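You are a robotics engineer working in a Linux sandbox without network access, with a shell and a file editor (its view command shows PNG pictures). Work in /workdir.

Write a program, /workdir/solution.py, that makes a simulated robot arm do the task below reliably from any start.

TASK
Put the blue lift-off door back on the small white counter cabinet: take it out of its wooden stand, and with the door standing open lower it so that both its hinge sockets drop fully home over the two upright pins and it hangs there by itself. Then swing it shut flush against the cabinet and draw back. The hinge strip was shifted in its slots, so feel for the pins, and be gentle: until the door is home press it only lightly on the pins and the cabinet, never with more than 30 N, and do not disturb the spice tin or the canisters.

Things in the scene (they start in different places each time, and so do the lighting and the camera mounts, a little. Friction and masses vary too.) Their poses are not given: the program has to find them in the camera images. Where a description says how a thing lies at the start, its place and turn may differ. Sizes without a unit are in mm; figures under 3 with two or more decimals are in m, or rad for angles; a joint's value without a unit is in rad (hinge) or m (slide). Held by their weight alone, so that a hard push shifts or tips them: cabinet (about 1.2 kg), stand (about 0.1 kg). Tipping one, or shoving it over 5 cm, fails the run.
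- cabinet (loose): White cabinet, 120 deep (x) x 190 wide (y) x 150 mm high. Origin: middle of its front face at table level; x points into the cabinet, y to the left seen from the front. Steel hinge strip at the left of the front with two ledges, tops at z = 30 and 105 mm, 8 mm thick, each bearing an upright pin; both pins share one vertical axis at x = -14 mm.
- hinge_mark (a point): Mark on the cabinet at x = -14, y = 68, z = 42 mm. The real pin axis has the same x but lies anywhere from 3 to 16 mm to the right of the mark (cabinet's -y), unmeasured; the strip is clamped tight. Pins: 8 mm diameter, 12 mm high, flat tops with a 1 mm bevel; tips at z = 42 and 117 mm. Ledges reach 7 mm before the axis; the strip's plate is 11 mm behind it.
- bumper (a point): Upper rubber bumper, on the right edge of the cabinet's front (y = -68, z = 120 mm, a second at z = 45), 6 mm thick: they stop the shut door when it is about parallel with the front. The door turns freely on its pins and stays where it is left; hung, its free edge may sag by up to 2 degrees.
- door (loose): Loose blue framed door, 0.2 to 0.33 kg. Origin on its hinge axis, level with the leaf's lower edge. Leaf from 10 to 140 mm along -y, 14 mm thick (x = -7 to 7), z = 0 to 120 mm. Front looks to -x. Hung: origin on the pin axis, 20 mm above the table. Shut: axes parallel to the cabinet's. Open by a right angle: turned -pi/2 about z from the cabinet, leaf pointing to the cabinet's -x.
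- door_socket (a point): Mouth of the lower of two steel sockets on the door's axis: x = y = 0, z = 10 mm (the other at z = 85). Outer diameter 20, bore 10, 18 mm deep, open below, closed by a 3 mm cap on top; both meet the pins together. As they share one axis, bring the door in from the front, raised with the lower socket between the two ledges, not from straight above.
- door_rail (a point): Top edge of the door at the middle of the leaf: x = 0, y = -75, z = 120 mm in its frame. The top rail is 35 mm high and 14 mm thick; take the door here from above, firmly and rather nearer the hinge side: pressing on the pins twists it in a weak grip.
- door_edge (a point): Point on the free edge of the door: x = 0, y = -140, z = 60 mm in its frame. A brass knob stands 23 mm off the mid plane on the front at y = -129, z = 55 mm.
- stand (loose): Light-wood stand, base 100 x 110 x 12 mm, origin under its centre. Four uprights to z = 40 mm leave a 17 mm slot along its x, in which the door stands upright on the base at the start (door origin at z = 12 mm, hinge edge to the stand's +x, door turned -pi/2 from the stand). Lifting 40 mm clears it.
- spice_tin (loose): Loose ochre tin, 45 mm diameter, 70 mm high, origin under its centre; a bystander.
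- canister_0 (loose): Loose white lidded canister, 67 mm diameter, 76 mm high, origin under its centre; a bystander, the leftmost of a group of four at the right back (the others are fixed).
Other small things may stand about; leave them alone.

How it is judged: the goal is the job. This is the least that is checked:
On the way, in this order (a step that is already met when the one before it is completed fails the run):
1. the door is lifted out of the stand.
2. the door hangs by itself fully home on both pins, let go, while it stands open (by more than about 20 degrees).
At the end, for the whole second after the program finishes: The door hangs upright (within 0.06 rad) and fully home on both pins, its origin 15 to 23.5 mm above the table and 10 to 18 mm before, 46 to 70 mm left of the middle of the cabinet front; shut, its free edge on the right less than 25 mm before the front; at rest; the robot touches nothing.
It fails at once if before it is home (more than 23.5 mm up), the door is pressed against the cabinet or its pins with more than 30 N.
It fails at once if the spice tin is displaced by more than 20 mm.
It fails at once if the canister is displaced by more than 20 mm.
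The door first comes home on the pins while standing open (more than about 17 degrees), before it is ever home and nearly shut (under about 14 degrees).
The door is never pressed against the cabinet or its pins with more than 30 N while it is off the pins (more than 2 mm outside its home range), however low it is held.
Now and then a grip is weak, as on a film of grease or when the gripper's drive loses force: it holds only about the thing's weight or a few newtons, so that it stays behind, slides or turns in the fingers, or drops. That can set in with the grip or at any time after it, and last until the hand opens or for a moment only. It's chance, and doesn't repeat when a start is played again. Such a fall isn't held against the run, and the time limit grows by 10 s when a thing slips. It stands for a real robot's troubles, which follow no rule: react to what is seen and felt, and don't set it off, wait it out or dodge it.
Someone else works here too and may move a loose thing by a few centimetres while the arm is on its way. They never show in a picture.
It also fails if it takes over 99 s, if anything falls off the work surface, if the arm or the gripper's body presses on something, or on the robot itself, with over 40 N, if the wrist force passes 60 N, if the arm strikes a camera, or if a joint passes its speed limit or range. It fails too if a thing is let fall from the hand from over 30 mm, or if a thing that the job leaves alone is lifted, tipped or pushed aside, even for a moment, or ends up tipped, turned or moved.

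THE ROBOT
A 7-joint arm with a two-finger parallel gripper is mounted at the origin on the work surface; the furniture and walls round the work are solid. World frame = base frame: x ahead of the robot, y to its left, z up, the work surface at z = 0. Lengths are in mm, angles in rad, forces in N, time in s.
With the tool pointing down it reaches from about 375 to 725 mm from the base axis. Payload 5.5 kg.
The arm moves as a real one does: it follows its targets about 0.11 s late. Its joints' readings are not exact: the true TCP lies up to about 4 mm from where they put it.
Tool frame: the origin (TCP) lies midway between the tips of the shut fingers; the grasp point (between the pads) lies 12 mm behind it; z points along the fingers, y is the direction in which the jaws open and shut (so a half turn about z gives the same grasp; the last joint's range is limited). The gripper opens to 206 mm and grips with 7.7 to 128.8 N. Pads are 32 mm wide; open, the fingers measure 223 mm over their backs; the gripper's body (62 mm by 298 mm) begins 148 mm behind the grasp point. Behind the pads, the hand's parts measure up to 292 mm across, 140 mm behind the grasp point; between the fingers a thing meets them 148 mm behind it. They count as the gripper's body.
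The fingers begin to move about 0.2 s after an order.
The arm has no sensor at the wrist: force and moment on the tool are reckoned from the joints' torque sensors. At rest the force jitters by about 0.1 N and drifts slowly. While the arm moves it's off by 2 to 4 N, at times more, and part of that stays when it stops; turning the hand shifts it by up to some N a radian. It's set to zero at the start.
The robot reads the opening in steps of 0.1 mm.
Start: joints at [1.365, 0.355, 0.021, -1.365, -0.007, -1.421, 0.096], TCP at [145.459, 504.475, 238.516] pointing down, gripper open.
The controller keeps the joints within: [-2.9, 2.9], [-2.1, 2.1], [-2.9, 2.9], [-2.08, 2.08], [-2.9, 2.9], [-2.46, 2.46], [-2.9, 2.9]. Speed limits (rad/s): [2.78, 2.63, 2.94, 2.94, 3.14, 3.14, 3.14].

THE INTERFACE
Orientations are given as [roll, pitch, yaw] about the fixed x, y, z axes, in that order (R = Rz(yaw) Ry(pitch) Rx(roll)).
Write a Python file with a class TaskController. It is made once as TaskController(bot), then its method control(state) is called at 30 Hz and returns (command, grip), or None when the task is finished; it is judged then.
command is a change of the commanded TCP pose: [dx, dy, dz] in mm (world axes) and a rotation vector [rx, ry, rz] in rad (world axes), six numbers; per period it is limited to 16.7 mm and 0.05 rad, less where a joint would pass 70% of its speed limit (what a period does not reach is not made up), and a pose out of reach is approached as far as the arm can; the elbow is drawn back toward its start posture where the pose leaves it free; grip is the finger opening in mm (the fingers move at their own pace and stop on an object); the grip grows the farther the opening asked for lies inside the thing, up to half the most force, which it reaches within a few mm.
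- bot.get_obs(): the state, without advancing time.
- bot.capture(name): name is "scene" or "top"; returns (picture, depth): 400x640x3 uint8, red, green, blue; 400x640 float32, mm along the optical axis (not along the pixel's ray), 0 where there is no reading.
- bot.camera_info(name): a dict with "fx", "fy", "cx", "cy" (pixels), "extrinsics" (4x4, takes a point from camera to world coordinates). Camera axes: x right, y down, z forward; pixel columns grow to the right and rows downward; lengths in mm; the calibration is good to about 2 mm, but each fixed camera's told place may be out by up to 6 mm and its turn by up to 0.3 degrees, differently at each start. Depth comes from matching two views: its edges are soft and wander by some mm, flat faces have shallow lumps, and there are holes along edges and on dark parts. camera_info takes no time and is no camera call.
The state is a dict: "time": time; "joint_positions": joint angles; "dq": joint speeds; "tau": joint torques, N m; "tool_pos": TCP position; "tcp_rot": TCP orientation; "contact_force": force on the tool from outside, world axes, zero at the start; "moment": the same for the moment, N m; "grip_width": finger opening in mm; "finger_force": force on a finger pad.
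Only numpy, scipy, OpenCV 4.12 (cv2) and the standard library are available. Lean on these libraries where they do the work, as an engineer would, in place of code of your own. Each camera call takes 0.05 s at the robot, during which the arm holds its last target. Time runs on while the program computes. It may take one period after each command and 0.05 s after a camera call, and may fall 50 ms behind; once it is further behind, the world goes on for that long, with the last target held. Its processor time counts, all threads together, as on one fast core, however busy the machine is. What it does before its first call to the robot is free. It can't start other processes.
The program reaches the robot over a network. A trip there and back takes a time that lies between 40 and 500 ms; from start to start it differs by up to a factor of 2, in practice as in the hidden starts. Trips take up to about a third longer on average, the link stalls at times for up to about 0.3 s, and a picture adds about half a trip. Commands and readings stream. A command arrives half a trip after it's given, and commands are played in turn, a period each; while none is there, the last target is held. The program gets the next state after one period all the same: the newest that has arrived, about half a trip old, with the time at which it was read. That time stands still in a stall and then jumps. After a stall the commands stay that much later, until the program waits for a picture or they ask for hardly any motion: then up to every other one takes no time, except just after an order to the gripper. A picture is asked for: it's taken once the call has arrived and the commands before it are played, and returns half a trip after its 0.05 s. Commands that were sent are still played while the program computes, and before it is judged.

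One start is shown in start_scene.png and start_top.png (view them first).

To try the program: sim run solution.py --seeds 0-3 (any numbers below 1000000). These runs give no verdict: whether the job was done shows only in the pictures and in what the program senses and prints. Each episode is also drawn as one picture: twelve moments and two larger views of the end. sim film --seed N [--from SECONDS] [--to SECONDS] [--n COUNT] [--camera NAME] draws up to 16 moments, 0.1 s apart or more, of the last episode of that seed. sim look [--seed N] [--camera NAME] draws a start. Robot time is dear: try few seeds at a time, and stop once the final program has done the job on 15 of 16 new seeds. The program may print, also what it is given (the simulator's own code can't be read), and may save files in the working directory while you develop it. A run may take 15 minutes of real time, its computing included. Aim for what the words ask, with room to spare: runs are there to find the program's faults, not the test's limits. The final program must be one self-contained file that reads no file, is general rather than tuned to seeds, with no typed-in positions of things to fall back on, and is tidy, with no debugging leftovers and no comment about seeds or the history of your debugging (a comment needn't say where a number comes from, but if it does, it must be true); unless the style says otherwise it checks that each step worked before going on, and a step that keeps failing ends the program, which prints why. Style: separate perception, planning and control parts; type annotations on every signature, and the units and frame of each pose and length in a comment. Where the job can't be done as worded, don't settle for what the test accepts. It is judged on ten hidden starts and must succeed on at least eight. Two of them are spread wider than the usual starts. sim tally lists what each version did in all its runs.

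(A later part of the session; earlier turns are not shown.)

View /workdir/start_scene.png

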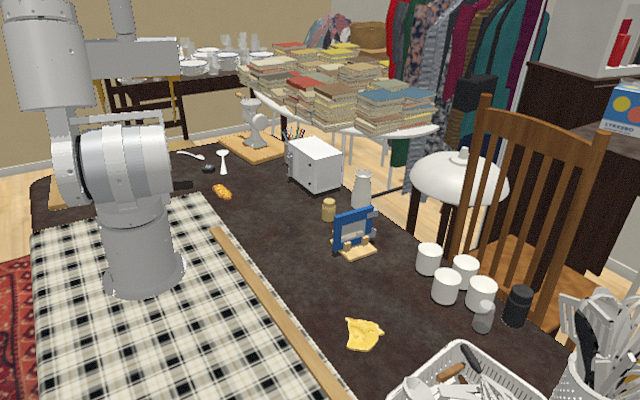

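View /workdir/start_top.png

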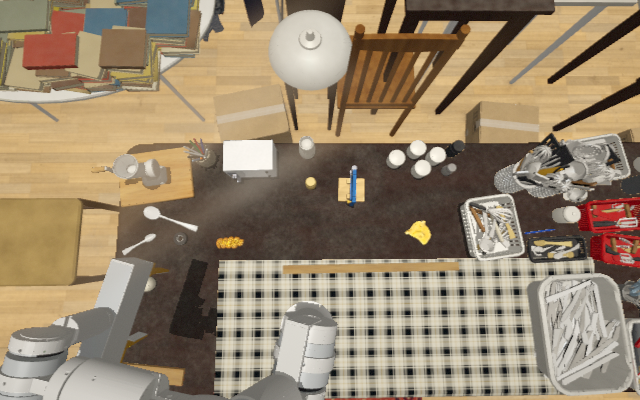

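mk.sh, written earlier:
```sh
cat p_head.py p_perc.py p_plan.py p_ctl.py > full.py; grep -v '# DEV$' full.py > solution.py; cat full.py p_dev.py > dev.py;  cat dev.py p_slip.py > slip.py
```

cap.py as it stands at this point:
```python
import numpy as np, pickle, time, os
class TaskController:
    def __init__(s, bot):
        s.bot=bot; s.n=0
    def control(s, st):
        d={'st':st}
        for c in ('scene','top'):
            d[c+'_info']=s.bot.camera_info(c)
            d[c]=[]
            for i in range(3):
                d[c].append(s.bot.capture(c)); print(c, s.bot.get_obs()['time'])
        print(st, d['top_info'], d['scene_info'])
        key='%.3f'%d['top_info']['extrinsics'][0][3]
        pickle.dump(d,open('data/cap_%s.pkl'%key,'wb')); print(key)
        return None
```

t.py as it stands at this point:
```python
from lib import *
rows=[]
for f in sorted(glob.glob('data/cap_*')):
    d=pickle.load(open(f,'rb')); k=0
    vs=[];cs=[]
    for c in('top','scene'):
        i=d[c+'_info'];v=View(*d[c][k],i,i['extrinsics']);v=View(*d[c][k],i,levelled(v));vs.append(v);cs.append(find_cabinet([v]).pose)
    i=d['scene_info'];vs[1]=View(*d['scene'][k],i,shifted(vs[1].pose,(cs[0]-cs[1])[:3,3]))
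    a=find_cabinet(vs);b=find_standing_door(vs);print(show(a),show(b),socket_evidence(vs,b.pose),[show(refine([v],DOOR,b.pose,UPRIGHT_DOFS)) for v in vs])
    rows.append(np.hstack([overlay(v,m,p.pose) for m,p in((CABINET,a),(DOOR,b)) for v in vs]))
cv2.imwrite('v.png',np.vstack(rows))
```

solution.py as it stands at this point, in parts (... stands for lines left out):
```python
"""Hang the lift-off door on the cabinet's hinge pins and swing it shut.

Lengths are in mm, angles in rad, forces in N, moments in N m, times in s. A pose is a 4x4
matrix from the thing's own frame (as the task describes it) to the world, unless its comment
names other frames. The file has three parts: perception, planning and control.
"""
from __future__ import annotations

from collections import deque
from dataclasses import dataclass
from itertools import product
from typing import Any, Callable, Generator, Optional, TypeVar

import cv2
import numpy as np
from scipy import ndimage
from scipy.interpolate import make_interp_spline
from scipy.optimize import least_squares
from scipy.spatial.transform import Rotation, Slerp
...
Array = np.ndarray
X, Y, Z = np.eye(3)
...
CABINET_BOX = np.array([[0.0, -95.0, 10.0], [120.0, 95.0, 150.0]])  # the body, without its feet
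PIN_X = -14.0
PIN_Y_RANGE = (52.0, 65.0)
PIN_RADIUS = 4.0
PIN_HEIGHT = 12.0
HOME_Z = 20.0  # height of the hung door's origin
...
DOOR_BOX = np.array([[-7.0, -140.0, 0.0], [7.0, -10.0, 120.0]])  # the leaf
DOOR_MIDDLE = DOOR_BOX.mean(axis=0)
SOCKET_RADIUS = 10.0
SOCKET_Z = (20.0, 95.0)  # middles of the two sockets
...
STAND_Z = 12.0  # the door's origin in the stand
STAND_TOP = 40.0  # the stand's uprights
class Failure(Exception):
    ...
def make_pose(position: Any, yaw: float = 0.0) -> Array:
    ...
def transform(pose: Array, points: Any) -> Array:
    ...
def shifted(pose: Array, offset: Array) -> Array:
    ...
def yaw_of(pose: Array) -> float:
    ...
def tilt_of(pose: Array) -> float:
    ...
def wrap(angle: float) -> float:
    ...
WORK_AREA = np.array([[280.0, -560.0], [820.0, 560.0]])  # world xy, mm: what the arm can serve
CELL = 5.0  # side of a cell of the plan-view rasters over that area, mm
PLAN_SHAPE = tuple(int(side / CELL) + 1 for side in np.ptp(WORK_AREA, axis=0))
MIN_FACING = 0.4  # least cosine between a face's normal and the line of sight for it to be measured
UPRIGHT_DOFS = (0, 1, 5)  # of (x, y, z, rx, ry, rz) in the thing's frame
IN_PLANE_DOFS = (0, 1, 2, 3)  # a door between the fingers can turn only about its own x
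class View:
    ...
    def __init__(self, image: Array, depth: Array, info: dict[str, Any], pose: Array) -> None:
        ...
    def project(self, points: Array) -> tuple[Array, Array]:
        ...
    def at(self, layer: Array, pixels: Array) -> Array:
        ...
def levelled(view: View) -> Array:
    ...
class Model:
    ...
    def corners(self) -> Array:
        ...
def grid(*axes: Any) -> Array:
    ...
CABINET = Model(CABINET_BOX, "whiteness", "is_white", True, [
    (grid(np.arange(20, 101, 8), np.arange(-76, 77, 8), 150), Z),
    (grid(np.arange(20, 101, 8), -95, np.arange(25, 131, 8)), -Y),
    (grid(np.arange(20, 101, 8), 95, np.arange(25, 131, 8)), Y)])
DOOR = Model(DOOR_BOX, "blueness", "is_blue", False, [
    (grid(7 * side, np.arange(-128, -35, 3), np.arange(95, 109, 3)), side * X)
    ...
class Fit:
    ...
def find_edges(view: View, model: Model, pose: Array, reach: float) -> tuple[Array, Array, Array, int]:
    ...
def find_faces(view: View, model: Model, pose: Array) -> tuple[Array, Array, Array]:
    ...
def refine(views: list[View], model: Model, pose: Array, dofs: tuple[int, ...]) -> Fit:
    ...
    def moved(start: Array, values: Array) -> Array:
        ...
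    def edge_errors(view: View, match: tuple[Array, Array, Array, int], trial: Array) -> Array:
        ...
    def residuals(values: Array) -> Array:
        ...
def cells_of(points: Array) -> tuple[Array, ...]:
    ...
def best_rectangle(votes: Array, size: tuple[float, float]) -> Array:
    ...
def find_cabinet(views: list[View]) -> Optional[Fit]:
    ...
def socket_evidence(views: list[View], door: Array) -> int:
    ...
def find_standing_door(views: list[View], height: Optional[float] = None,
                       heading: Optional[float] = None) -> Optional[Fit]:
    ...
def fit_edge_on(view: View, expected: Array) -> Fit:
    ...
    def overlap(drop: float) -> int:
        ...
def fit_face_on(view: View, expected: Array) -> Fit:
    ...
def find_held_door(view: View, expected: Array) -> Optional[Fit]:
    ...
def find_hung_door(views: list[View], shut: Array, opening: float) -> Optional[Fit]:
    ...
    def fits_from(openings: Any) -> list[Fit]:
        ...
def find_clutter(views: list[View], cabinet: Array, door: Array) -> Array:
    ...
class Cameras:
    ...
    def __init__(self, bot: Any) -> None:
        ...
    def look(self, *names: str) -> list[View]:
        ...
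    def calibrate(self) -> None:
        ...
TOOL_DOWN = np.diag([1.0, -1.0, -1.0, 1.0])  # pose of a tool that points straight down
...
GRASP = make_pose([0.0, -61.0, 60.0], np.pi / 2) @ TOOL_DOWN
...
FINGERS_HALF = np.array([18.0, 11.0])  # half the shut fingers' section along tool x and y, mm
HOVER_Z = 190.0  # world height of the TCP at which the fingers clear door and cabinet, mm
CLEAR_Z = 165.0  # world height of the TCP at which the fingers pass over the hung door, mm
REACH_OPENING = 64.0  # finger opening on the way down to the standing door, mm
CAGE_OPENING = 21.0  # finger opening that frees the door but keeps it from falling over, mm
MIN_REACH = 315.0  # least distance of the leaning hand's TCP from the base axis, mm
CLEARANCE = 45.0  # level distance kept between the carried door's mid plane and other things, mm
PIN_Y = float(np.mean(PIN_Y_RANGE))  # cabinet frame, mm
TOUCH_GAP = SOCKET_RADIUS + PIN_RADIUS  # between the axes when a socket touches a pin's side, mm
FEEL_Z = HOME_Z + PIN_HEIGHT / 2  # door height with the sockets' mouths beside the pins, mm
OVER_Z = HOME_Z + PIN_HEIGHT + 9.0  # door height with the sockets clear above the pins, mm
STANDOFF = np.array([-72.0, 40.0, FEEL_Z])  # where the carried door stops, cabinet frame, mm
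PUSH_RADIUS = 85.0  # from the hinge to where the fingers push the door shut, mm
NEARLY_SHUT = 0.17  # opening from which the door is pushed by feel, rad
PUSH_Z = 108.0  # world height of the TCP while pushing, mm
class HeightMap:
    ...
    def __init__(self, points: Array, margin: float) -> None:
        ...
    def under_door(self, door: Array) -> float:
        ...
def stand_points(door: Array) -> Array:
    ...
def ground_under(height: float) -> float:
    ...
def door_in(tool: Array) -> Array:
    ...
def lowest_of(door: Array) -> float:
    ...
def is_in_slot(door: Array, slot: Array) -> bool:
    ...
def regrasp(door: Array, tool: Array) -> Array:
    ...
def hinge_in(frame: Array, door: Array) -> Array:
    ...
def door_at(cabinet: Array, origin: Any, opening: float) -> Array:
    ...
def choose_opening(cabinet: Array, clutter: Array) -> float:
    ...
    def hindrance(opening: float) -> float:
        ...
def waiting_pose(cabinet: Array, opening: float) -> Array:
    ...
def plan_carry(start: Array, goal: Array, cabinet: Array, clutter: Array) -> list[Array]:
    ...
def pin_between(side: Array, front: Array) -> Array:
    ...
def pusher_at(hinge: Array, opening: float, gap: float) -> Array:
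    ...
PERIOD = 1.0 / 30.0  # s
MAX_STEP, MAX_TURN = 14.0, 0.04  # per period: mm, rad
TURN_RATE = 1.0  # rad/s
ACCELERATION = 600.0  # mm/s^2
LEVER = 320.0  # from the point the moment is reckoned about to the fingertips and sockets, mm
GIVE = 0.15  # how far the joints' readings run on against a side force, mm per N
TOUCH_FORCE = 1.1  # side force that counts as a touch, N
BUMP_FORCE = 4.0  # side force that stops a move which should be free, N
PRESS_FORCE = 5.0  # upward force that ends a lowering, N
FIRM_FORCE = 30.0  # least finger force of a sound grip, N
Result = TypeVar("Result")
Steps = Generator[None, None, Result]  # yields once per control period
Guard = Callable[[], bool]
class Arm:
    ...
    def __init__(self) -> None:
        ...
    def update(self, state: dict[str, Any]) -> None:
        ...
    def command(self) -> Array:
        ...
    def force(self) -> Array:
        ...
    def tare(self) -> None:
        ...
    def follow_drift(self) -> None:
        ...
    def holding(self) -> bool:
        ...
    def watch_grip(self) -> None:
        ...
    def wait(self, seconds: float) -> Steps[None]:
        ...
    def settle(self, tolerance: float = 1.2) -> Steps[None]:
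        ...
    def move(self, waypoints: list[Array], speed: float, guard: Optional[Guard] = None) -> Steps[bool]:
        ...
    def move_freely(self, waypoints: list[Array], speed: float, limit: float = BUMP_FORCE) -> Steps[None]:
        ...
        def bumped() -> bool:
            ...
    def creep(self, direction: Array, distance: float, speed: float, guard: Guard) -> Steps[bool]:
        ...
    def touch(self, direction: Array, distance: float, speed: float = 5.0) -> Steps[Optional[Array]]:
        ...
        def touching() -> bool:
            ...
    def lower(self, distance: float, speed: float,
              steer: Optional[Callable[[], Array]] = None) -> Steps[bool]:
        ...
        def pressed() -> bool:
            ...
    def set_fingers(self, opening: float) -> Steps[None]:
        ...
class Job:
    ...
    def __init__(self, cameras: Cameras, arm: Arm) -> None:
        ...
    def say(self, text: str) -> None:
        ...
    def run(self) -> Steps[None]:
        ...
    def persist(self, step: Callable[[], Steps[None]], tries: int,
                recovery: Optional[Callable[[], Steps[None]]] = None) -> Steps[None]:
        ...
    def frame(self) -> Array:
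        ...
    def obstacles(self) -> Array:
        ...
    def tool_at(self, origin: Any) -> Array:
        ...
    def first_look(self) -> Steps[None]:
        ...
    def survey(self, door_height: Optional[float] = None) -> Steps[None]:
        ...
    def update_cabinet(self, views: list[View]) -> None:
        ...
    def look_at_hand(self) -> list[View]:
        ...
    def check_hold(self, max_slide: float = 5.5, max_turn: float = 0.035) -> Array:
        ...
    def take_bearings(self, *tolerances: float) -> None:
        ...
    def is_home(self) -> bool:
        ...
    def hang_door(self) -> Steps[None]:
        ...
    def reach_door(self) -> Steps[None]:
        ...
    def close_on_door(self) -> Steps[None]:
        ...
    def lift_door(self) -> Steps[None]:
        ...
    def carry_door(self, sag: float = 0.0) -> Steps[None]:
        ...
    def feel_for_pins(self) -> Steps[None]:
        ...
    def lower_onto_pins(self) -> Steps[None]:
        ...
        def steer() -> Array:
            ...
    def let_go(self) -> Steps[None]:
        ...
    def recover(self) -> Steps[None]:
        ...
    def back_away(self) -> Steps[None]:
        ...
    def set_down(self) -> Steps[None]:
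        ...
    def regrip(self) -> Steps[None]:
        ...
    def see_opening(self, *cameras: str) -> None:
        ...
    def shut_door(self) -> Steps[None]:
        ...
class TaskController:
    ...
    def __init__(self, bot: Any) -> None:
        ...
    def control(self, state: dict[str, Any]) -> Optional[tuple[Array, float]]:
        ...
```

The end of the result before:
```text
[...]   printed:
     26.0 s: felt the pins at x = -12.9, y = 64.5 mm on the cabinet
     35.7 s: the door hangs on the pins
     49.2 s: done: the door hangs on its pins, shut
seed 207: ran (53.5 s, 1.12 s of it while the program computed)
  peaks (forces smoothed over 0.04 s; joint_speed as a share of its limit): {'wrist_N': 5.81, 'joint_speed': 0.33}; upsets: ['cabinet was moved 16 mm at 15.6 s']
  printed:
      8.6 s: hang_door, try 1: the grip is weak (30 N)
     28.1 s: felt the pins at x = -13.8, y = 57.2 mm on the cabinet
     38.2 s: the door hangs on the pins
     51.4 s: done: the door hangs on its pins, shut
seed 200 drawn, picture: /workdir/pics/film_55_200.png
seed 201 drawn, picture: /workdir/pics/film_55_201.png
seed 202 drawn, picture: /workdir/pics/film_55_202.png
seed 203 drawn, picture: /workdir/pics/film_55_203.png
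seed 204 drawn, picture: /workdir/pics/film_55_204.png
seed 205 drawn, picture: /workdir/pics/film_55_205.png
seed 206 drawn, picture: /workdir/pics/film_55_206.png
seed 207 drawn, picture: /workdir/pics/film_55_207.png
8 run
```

```bash
cd /workdir; sim run solution.py --seeds 208-215; python3 - <<'E'
import cv2,glob,numpy as np,re
ims=[]
for s in range(200,216):
    f=sorted(glob.glob(f'pics/film_*_{s}.png'))[-1];im=cv2.imread(f)[675:,600:][110:380,180:520]
    im=cv2.resize(im,None,fx=1.4,fy=1.4,interpolation=cv2.INTER_CUBIC);cv2.putText(im,str(s),(5,22),0,.7,(0,255,255),2);ims.append(im)
cv2.imwrite('v.png',np.vstack([np.hstack(ims[k:k+4]) for k in range(0,16,4)]))
E
```

View /workdir/v.png

```text
seed 208: ran (50.46 s, 1.07 s of it while the program computed)
  peaks (forces smoothed over 0.04 s; joint_speed as a share of its limit): {'wrist_N': 12.41, 'joint_speed': 0.3}
  printed:
     25.2 s: felt the pins at x = -14.7, y = 59.9 mm on the cabinet
     35.6 s: the door hangs on the pins
     48.2 s: done: the door hangs on its pins, shut
seed 209: ran (49.79 s, 1.03 s of it while the program computed)
  peaks (forces smoothed over 0.04 s; joint_speed as a share of its limit): {'wrist_N': 9.46, 'joint_speed': 0.24}
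  printed:
     23.8 s: felt the pins at x = -14.7, y = 63.3 mm on the cabinet
     33.8 s: the door hangs on the pins
     47.5 s: done: the door hangs on its pins, shut
seed 210: ran (49.78 s, 1.2 s of it while the program computed)
  peaks (forces smoothed over 0.04 s; joint_speed as a share of its limit): {'wrist_N': 11.63, 'joint_speed': 0.2}; upsets: ['cabinet was moved 23 mm at 12.6 s']
  printed:
     22.6 s: felt the pins at x = -13.0, y = 53.6 mm on the cabinet
     32.9 s: the door hangs on the pins
     47.5 s: done: the door hangs on its pins, shut
seed 211: ran (50.79 s, 1.02 s of it while the program computed)
  peaks (forces smoothed over 0.04 s; joint_speed as a share of its limit): {'wrist_N': 8.83, 'joint_speed': 0.31}; upsets: ['cabinet was moved 22 mm at 14.1 s']
  printed:
     25.7 s: felt the pins at x = -14.7, y = 53.1 mm on the cabinet
     35.2 s: the door hangs on the pins
     48.5 s: done: the door hangs on its pins, shut
seed 212: ran (49.58 s, 1.18 s of it while the program computed)
  peaks (forces smoothed over 0.04 s; joint_speed as a share of its limit): {'wrist_N': 10.23, 'joint_speed': 0.24}
  printed:
     24.1 s: felt the pins at x = -13.3, y = 57.5 mm on the cabinet
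     33.7 s: the door hangs on the pins
     47.3 s: done: the door hangs on its pins, shut
seed 213: ran (49.16 s, 1.08 s of it while the program computed)
  peaks (forces smoothed over 0.04 s; joint_speed as a share of its limit): {'wrist_N': 9.83, 'joint_speed': 0.23}
  printed:
     23.9 s: felt the pins at x = -13.5, y = 60.0 mm on the cabinet
     33.1 s: the door hangs on the pins
     46.9 s: done: the door hangs on its pins, shut
seed 214: ran (51.48 s, 1.13 s of it while the program computed)
  peaks (forces smoothed over 0.04 s; joint_speed as a share of its limit): {'wrist_N': 9.32, 'joint_speed': 0.33}; upsets: ['cabinet was moved 24 mm at 3.2 s']
  printed:
     26.4 s: felt the pins at x = -13.0, y = 56.7 mm on the cabinet
     36.1 s: the door hangs on the pins
     49.2 s: done: the door hangs on its pins, shut
seed 215: ran (48.15 s, 1.02 s of it while the program computed)
  peaks (forces smoothed over 0.04 s; joint_speed as a share of its limit): {'wrist_N': 5.57, 'joint_speed': 0.34}; upsets: ['cabinet was moved 25 mm at 11.9 s']
  printed:
     23.5 s: felt the pins at x = -14.9, y = 56.2 mm on the cabinet
     33.6 s: the door hangs on the pins
     46.0 s: done: the door hangs on its pins, shut
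seed 208 drawn, picture: /workdir/pics/film_63_208.png
seed 209 drawn, picture: /workdir/pics/film_63_209.png
seed 210 drawn, picture: /workdir/pics/film_63_210.png
seed 211 drawn, picture: /workdir/pics/film_63_211.png
seed 212 drawn, picture: /workdir/pics/film_63_212.png
seed 213 drawn, picture: /workdir/pics/film_63_213.png
seed 214 drawn, picture: /workdir/pics/film_63_214.png
seed 215 drawn, picture: /workdir/pics/film_63_215.png
8 run
```

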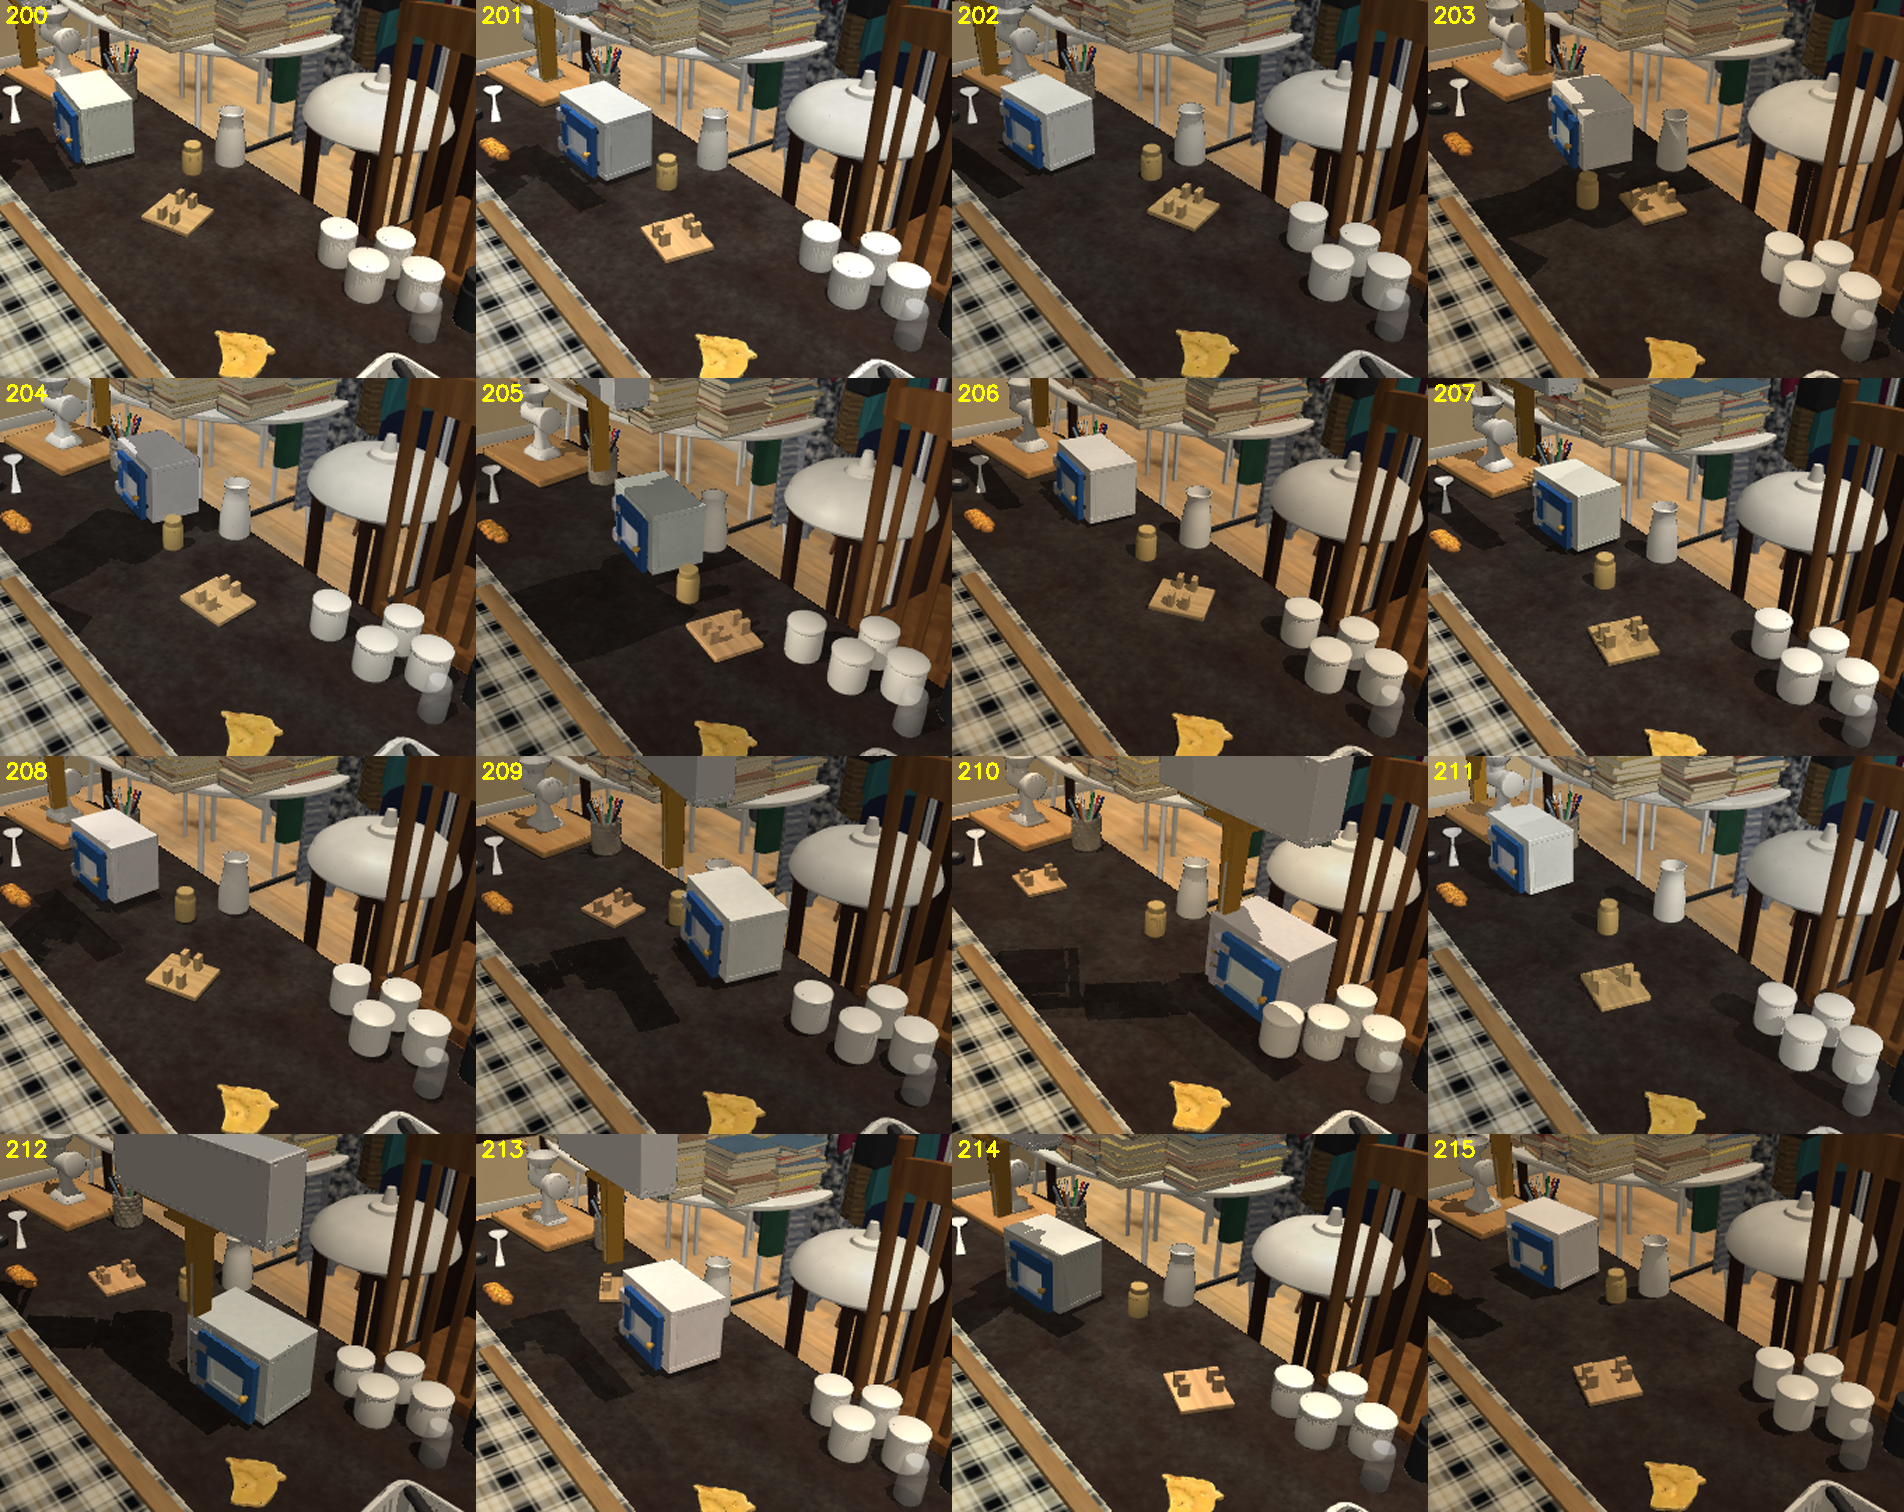

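```bash
cd /workdir; md5sum solution.py; wc -l solution.py; grep -n -i -E "DEV|seed|pickle|open\(|debug" solution.py; python3 - <<'E'
import ast,re
s=open('solution.py').read();t=ast.parse(s)
for n in ast.walk(t):
    if isinstance(n,ast.FunctionDef):
        if n.returns is None or any(a.annotation is None and a.arg!='self' for a in n.args.args): print('unannotated',n.name)
        if len(re.findall(r'\b'+n.name+r'\b',s))<2: print('unused',n.name)
for c in set(re.findall(r'\b[A-Z][A-Z_]{2,}\b',s)):
    if len(re.findall(r'\b'+c+r'\b',s))<2: print('once',c)
E
sim tally; mkdir -p dev && mv cap.py exp.py dev.py slip.py full.py p_*.py t*.py lib.py viz.py pl.py plot.py pics.py mk.sh o.txt v*.png data dev/; ls
```

```text
6fa61e096a42e90203a17735b2763453  solution.py
1177 solution.py
once MORPH_ELLIPSE
once MORPH_GRADIENT
versions 1-2: 5 runs
version 3, dev.py: 3 runs, on seeds 0-2; peak wrist force 14 N, highest fall 0 mm, largest shift of a thing to be left alone 5 mm
version 4, dev.py: 6 runs, on seeds 3-8; peak wrist force 15 N, highest fall 0 mm, largest shift of a thing to be left alone 675 mm
version 5, dev.py: 6 runs, on seeds 4-5,9-12; peak wrist force 16 N, highest fall 0 mm, largest shift of a thing to be left alone 70 mm
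version 6, slip.py: 5 runs, on seeds 4-5,9-11; peak wrist force 34 N, highest fall 28 mm, largest shift of a thing to be left alone 5 mm
version 7, slip.py: 5 runs, on seeds 4-5,9-11; peak wrist force 60 N, highest fall 24 mm, largest shift of a thing to be left alone 2 mm
version 8, slip.py: 3 runs, on seeds 4,9-10; peak wrist force 19 N, highest fall 22 mm, largest shift of a thing to be left alone 2 mm
version 9, slip.py: 3 runs, on seeds 4,7,13; peak wrist force 14 N, highest fall 2 mm, largest shift of a thing to be left alone 3 mm
version 10, solution.py: 8 runs, on seeds 100-107; peak wrist force 10 N, highest fall 26 mm, largest shift of a thing to be left alone 13 mm
version 11, dev.py: 1 runs, on seeds 107; peak wrist force 12 N, highest fall 4 mm, largest shift of a thing to be left alone 9 mm
version 12, slip.py: 1 runs, on seeds 107; peak wrist force 12 N, highest fall 12 mm, largest shift of a thing to be left alone 4 mm
version 13, dev.py: 1 runs, on seeds 107; peak wrist force 26 N, highest fall 4 mm, largest shift of a thing to be left alone 4 mm
version 14, solution.py as it stands: 16 runs, on seeds 200-215; peak wrist force 12 N, highest fall 2 mm, largest shift of a thing to be left alone 35 mm
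dev
pics
solution.py
start_scene.png
start_top.png
```

```bash
cd /workdir; for s in 200 201 202 203 204 205 206 207 208 209 210 211 212 213 214 215 12; do sim film --seed $s --from 0 --to 99 --n 2 --camera scene; done; python3 -c "
import cv2,glob
for f in sorted(glob.glob('pics/part*'))[:3]:print(f,cv2.imread(f).shape)"
```

```text
picture: /workdir/pics/part_1_200.png
picture: /workdir/pics/part_2_201.png
picture: /workdir/pics/part_3_202.png
picture: /workdir/pics/part_4_203.png
picture: /workdir/pics/part_5_204.png
picture: /workdir/pics/part_6_205.png
picture: /workdir/pics/part_7_206.png
picture: /workdir/pics/part_8_207.png
picture: /workdir/pics/part_9_208.png
picture: /workdir/pics/part_10_209.png
picture: /workdir/pics/part_11_210.png
picture: /workdir/pics/part_12_211.png
picture: /workdir/pics/part_13_212.png
picture: /workdir/pics/part_14_213.png
picture: /workdir/pics/part_15_214.png
picture: /workdir/pics/part_16_215.png
picture: /workdir/pics/part_17_12.png
pics/part_0_4.png (675, 1200, 3)
pics/part_10_209.png (450, 1200, 3)
pics/part_11_210.png (450, 1200, 3)
```

```bash
cd /workdir; python3 - <<'E'
import cv2,glob,numpy as np
ims=[]
for s in list(range(200,216))+[12]:
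    im=cv2.imread(glob.glob(f'pics/part_*_{s}.png')[0]);a,b=im[:,:600],im[:,600:]
    g=lambda x:cv2.cvtColor(x,cv2.COLOR_BGR2GRAY)
    o=np.dstack([g(b),g(b),g(a)])[130:420,120:520];o=cv2.resize(o,None,fx=1.2,fy=1.2);cv2.putText(o,str(s),(5,22),0,.7,(0,255,255),2);ims.append(o)
ims+=[ims[0]*0]*3
cv2.imwrite('dev/v.png',np.vstack([np.hstack(ims[k:k+4]) for k in range(0,20,4)]))
E
```

View /workdir/dev/v.png

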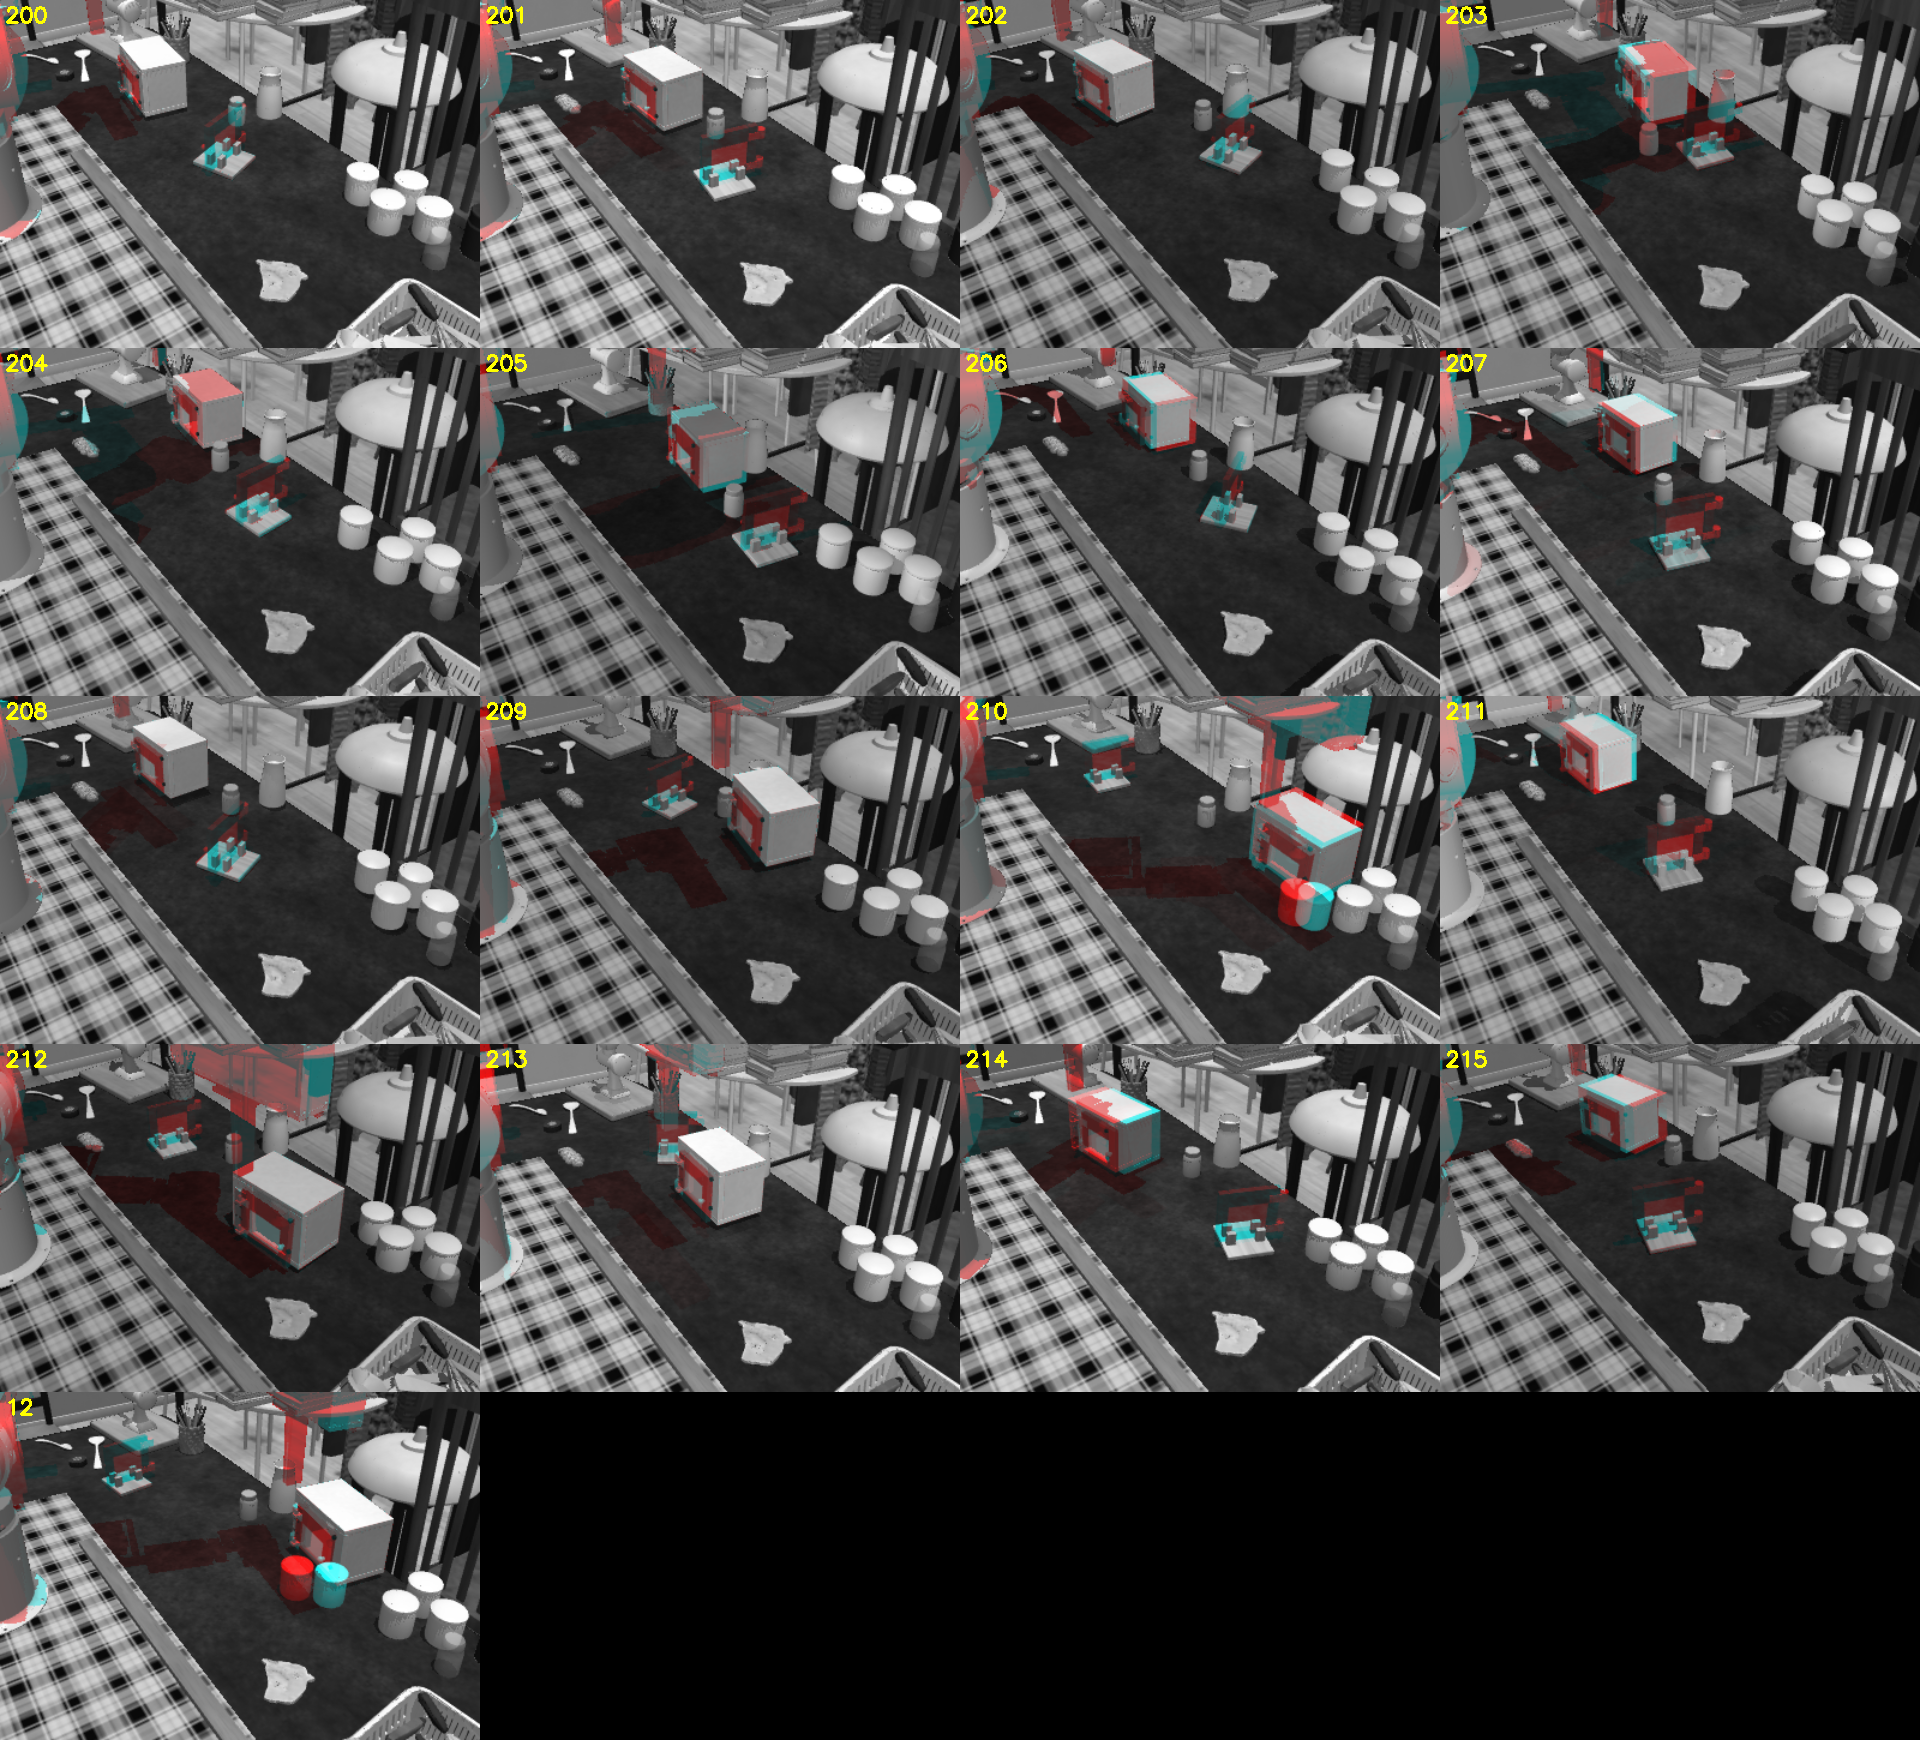

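```bash
cd /workdir/dev; sed -i 's#> solution.py#> ../solution.py#' mk.sh; cat > capx.py <<'E'
import numpy as np, pickle
class TaskController:
    def __init__(s, bot): s.bot=bot
    def control(s, st):
        d={}
        for c in ('scene','top'):
            d[c+'_info']=s.bot.camera_info(c); d[c]=[s.bot.capture(c) for i in range(2)]
        key='%.3f'%d['top_info']['extrinsics'][0][3]
        pickle.dump(d,open('cap_%s.pkl'%key,'wb')); print(key)
        return None
E
cd ..; sim run dev/capx.py --seeds 210,12 | grep -v peaks; mv cap_*.pkl dev/data/ 2>/dev/null || ls dev/cap_*; cd dev; cat > t8.py <<'E'
exec(open('../solution.py').read().replace('from __future__ import annotations',''))
import glob,pickle,sys
np.set_printoptions(precision=1,suppress=True,linewidth=200)
class Bot:
    def __init__(s,d): s.d=d;s.k=0
    def capture(s,n): s.k+=1;return s.d[n][(s.k-1)//2%2]
    def camera_info(s,n): return s.d[n+'_info']
def load(f):
    C=Cameras(Bot(pickle.load(open(f,'rb'))));C.calibrate();vs=C.look('top','scene')
    c=find_cabinet(vs).pose;d=find_standing_door(vs,12.).pose;return vs,c,d
if __name__=='__main__':
  ims=[]
  for f in sorted(glob.glob('data/cap_*'),key=lambda f:__import__('os').path.getmtime(f))[-2:]:
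    vs,c,d=load(f);P=transform(np.linalg.inv(c),find_clutter(vs,c,d));print(f,c[:3,3],yaw_of(c))
    im=np.full((900,900,3),255,'u1');px=lambda p:(int(450-2*p[1]),int(350-2*p[0]))
    for p in P: cv2.circle(im,px(p),2,(0,int(min(255,p[2]*2.5)),255-int(min(255,p[2]*2.5))),-1)
    cv2.rectangle(im,px((0,95)),px((120,-95)),(0,0,0));cv2.circle(im,px((-14,58)),280,(255,0,0))
    for a in range(0,91,10): cv2.line(im,px((-14,58)),px((-14-140*np.sin(a/57.3),58-140*np.cos(a/57.3))),(255,0,0))
    ims.append(im)
  cv2.imwrite('v.png',np.hstack(ims))
E
python3 t8.py
```

View /workdir/dev/v.png

```text
seed 210: ran (2.33 s)
  printed:
    316.255
seed 12: ran (2.09 s)
  printed:
    324.733
2 run
data/cap_324.733.pkl [ 630.4 -238.9    0. ] -0.14640018957069126
data/cap_316.255.pkl [ 614.1 -301.3    0. ] 0.052253754456853437
```

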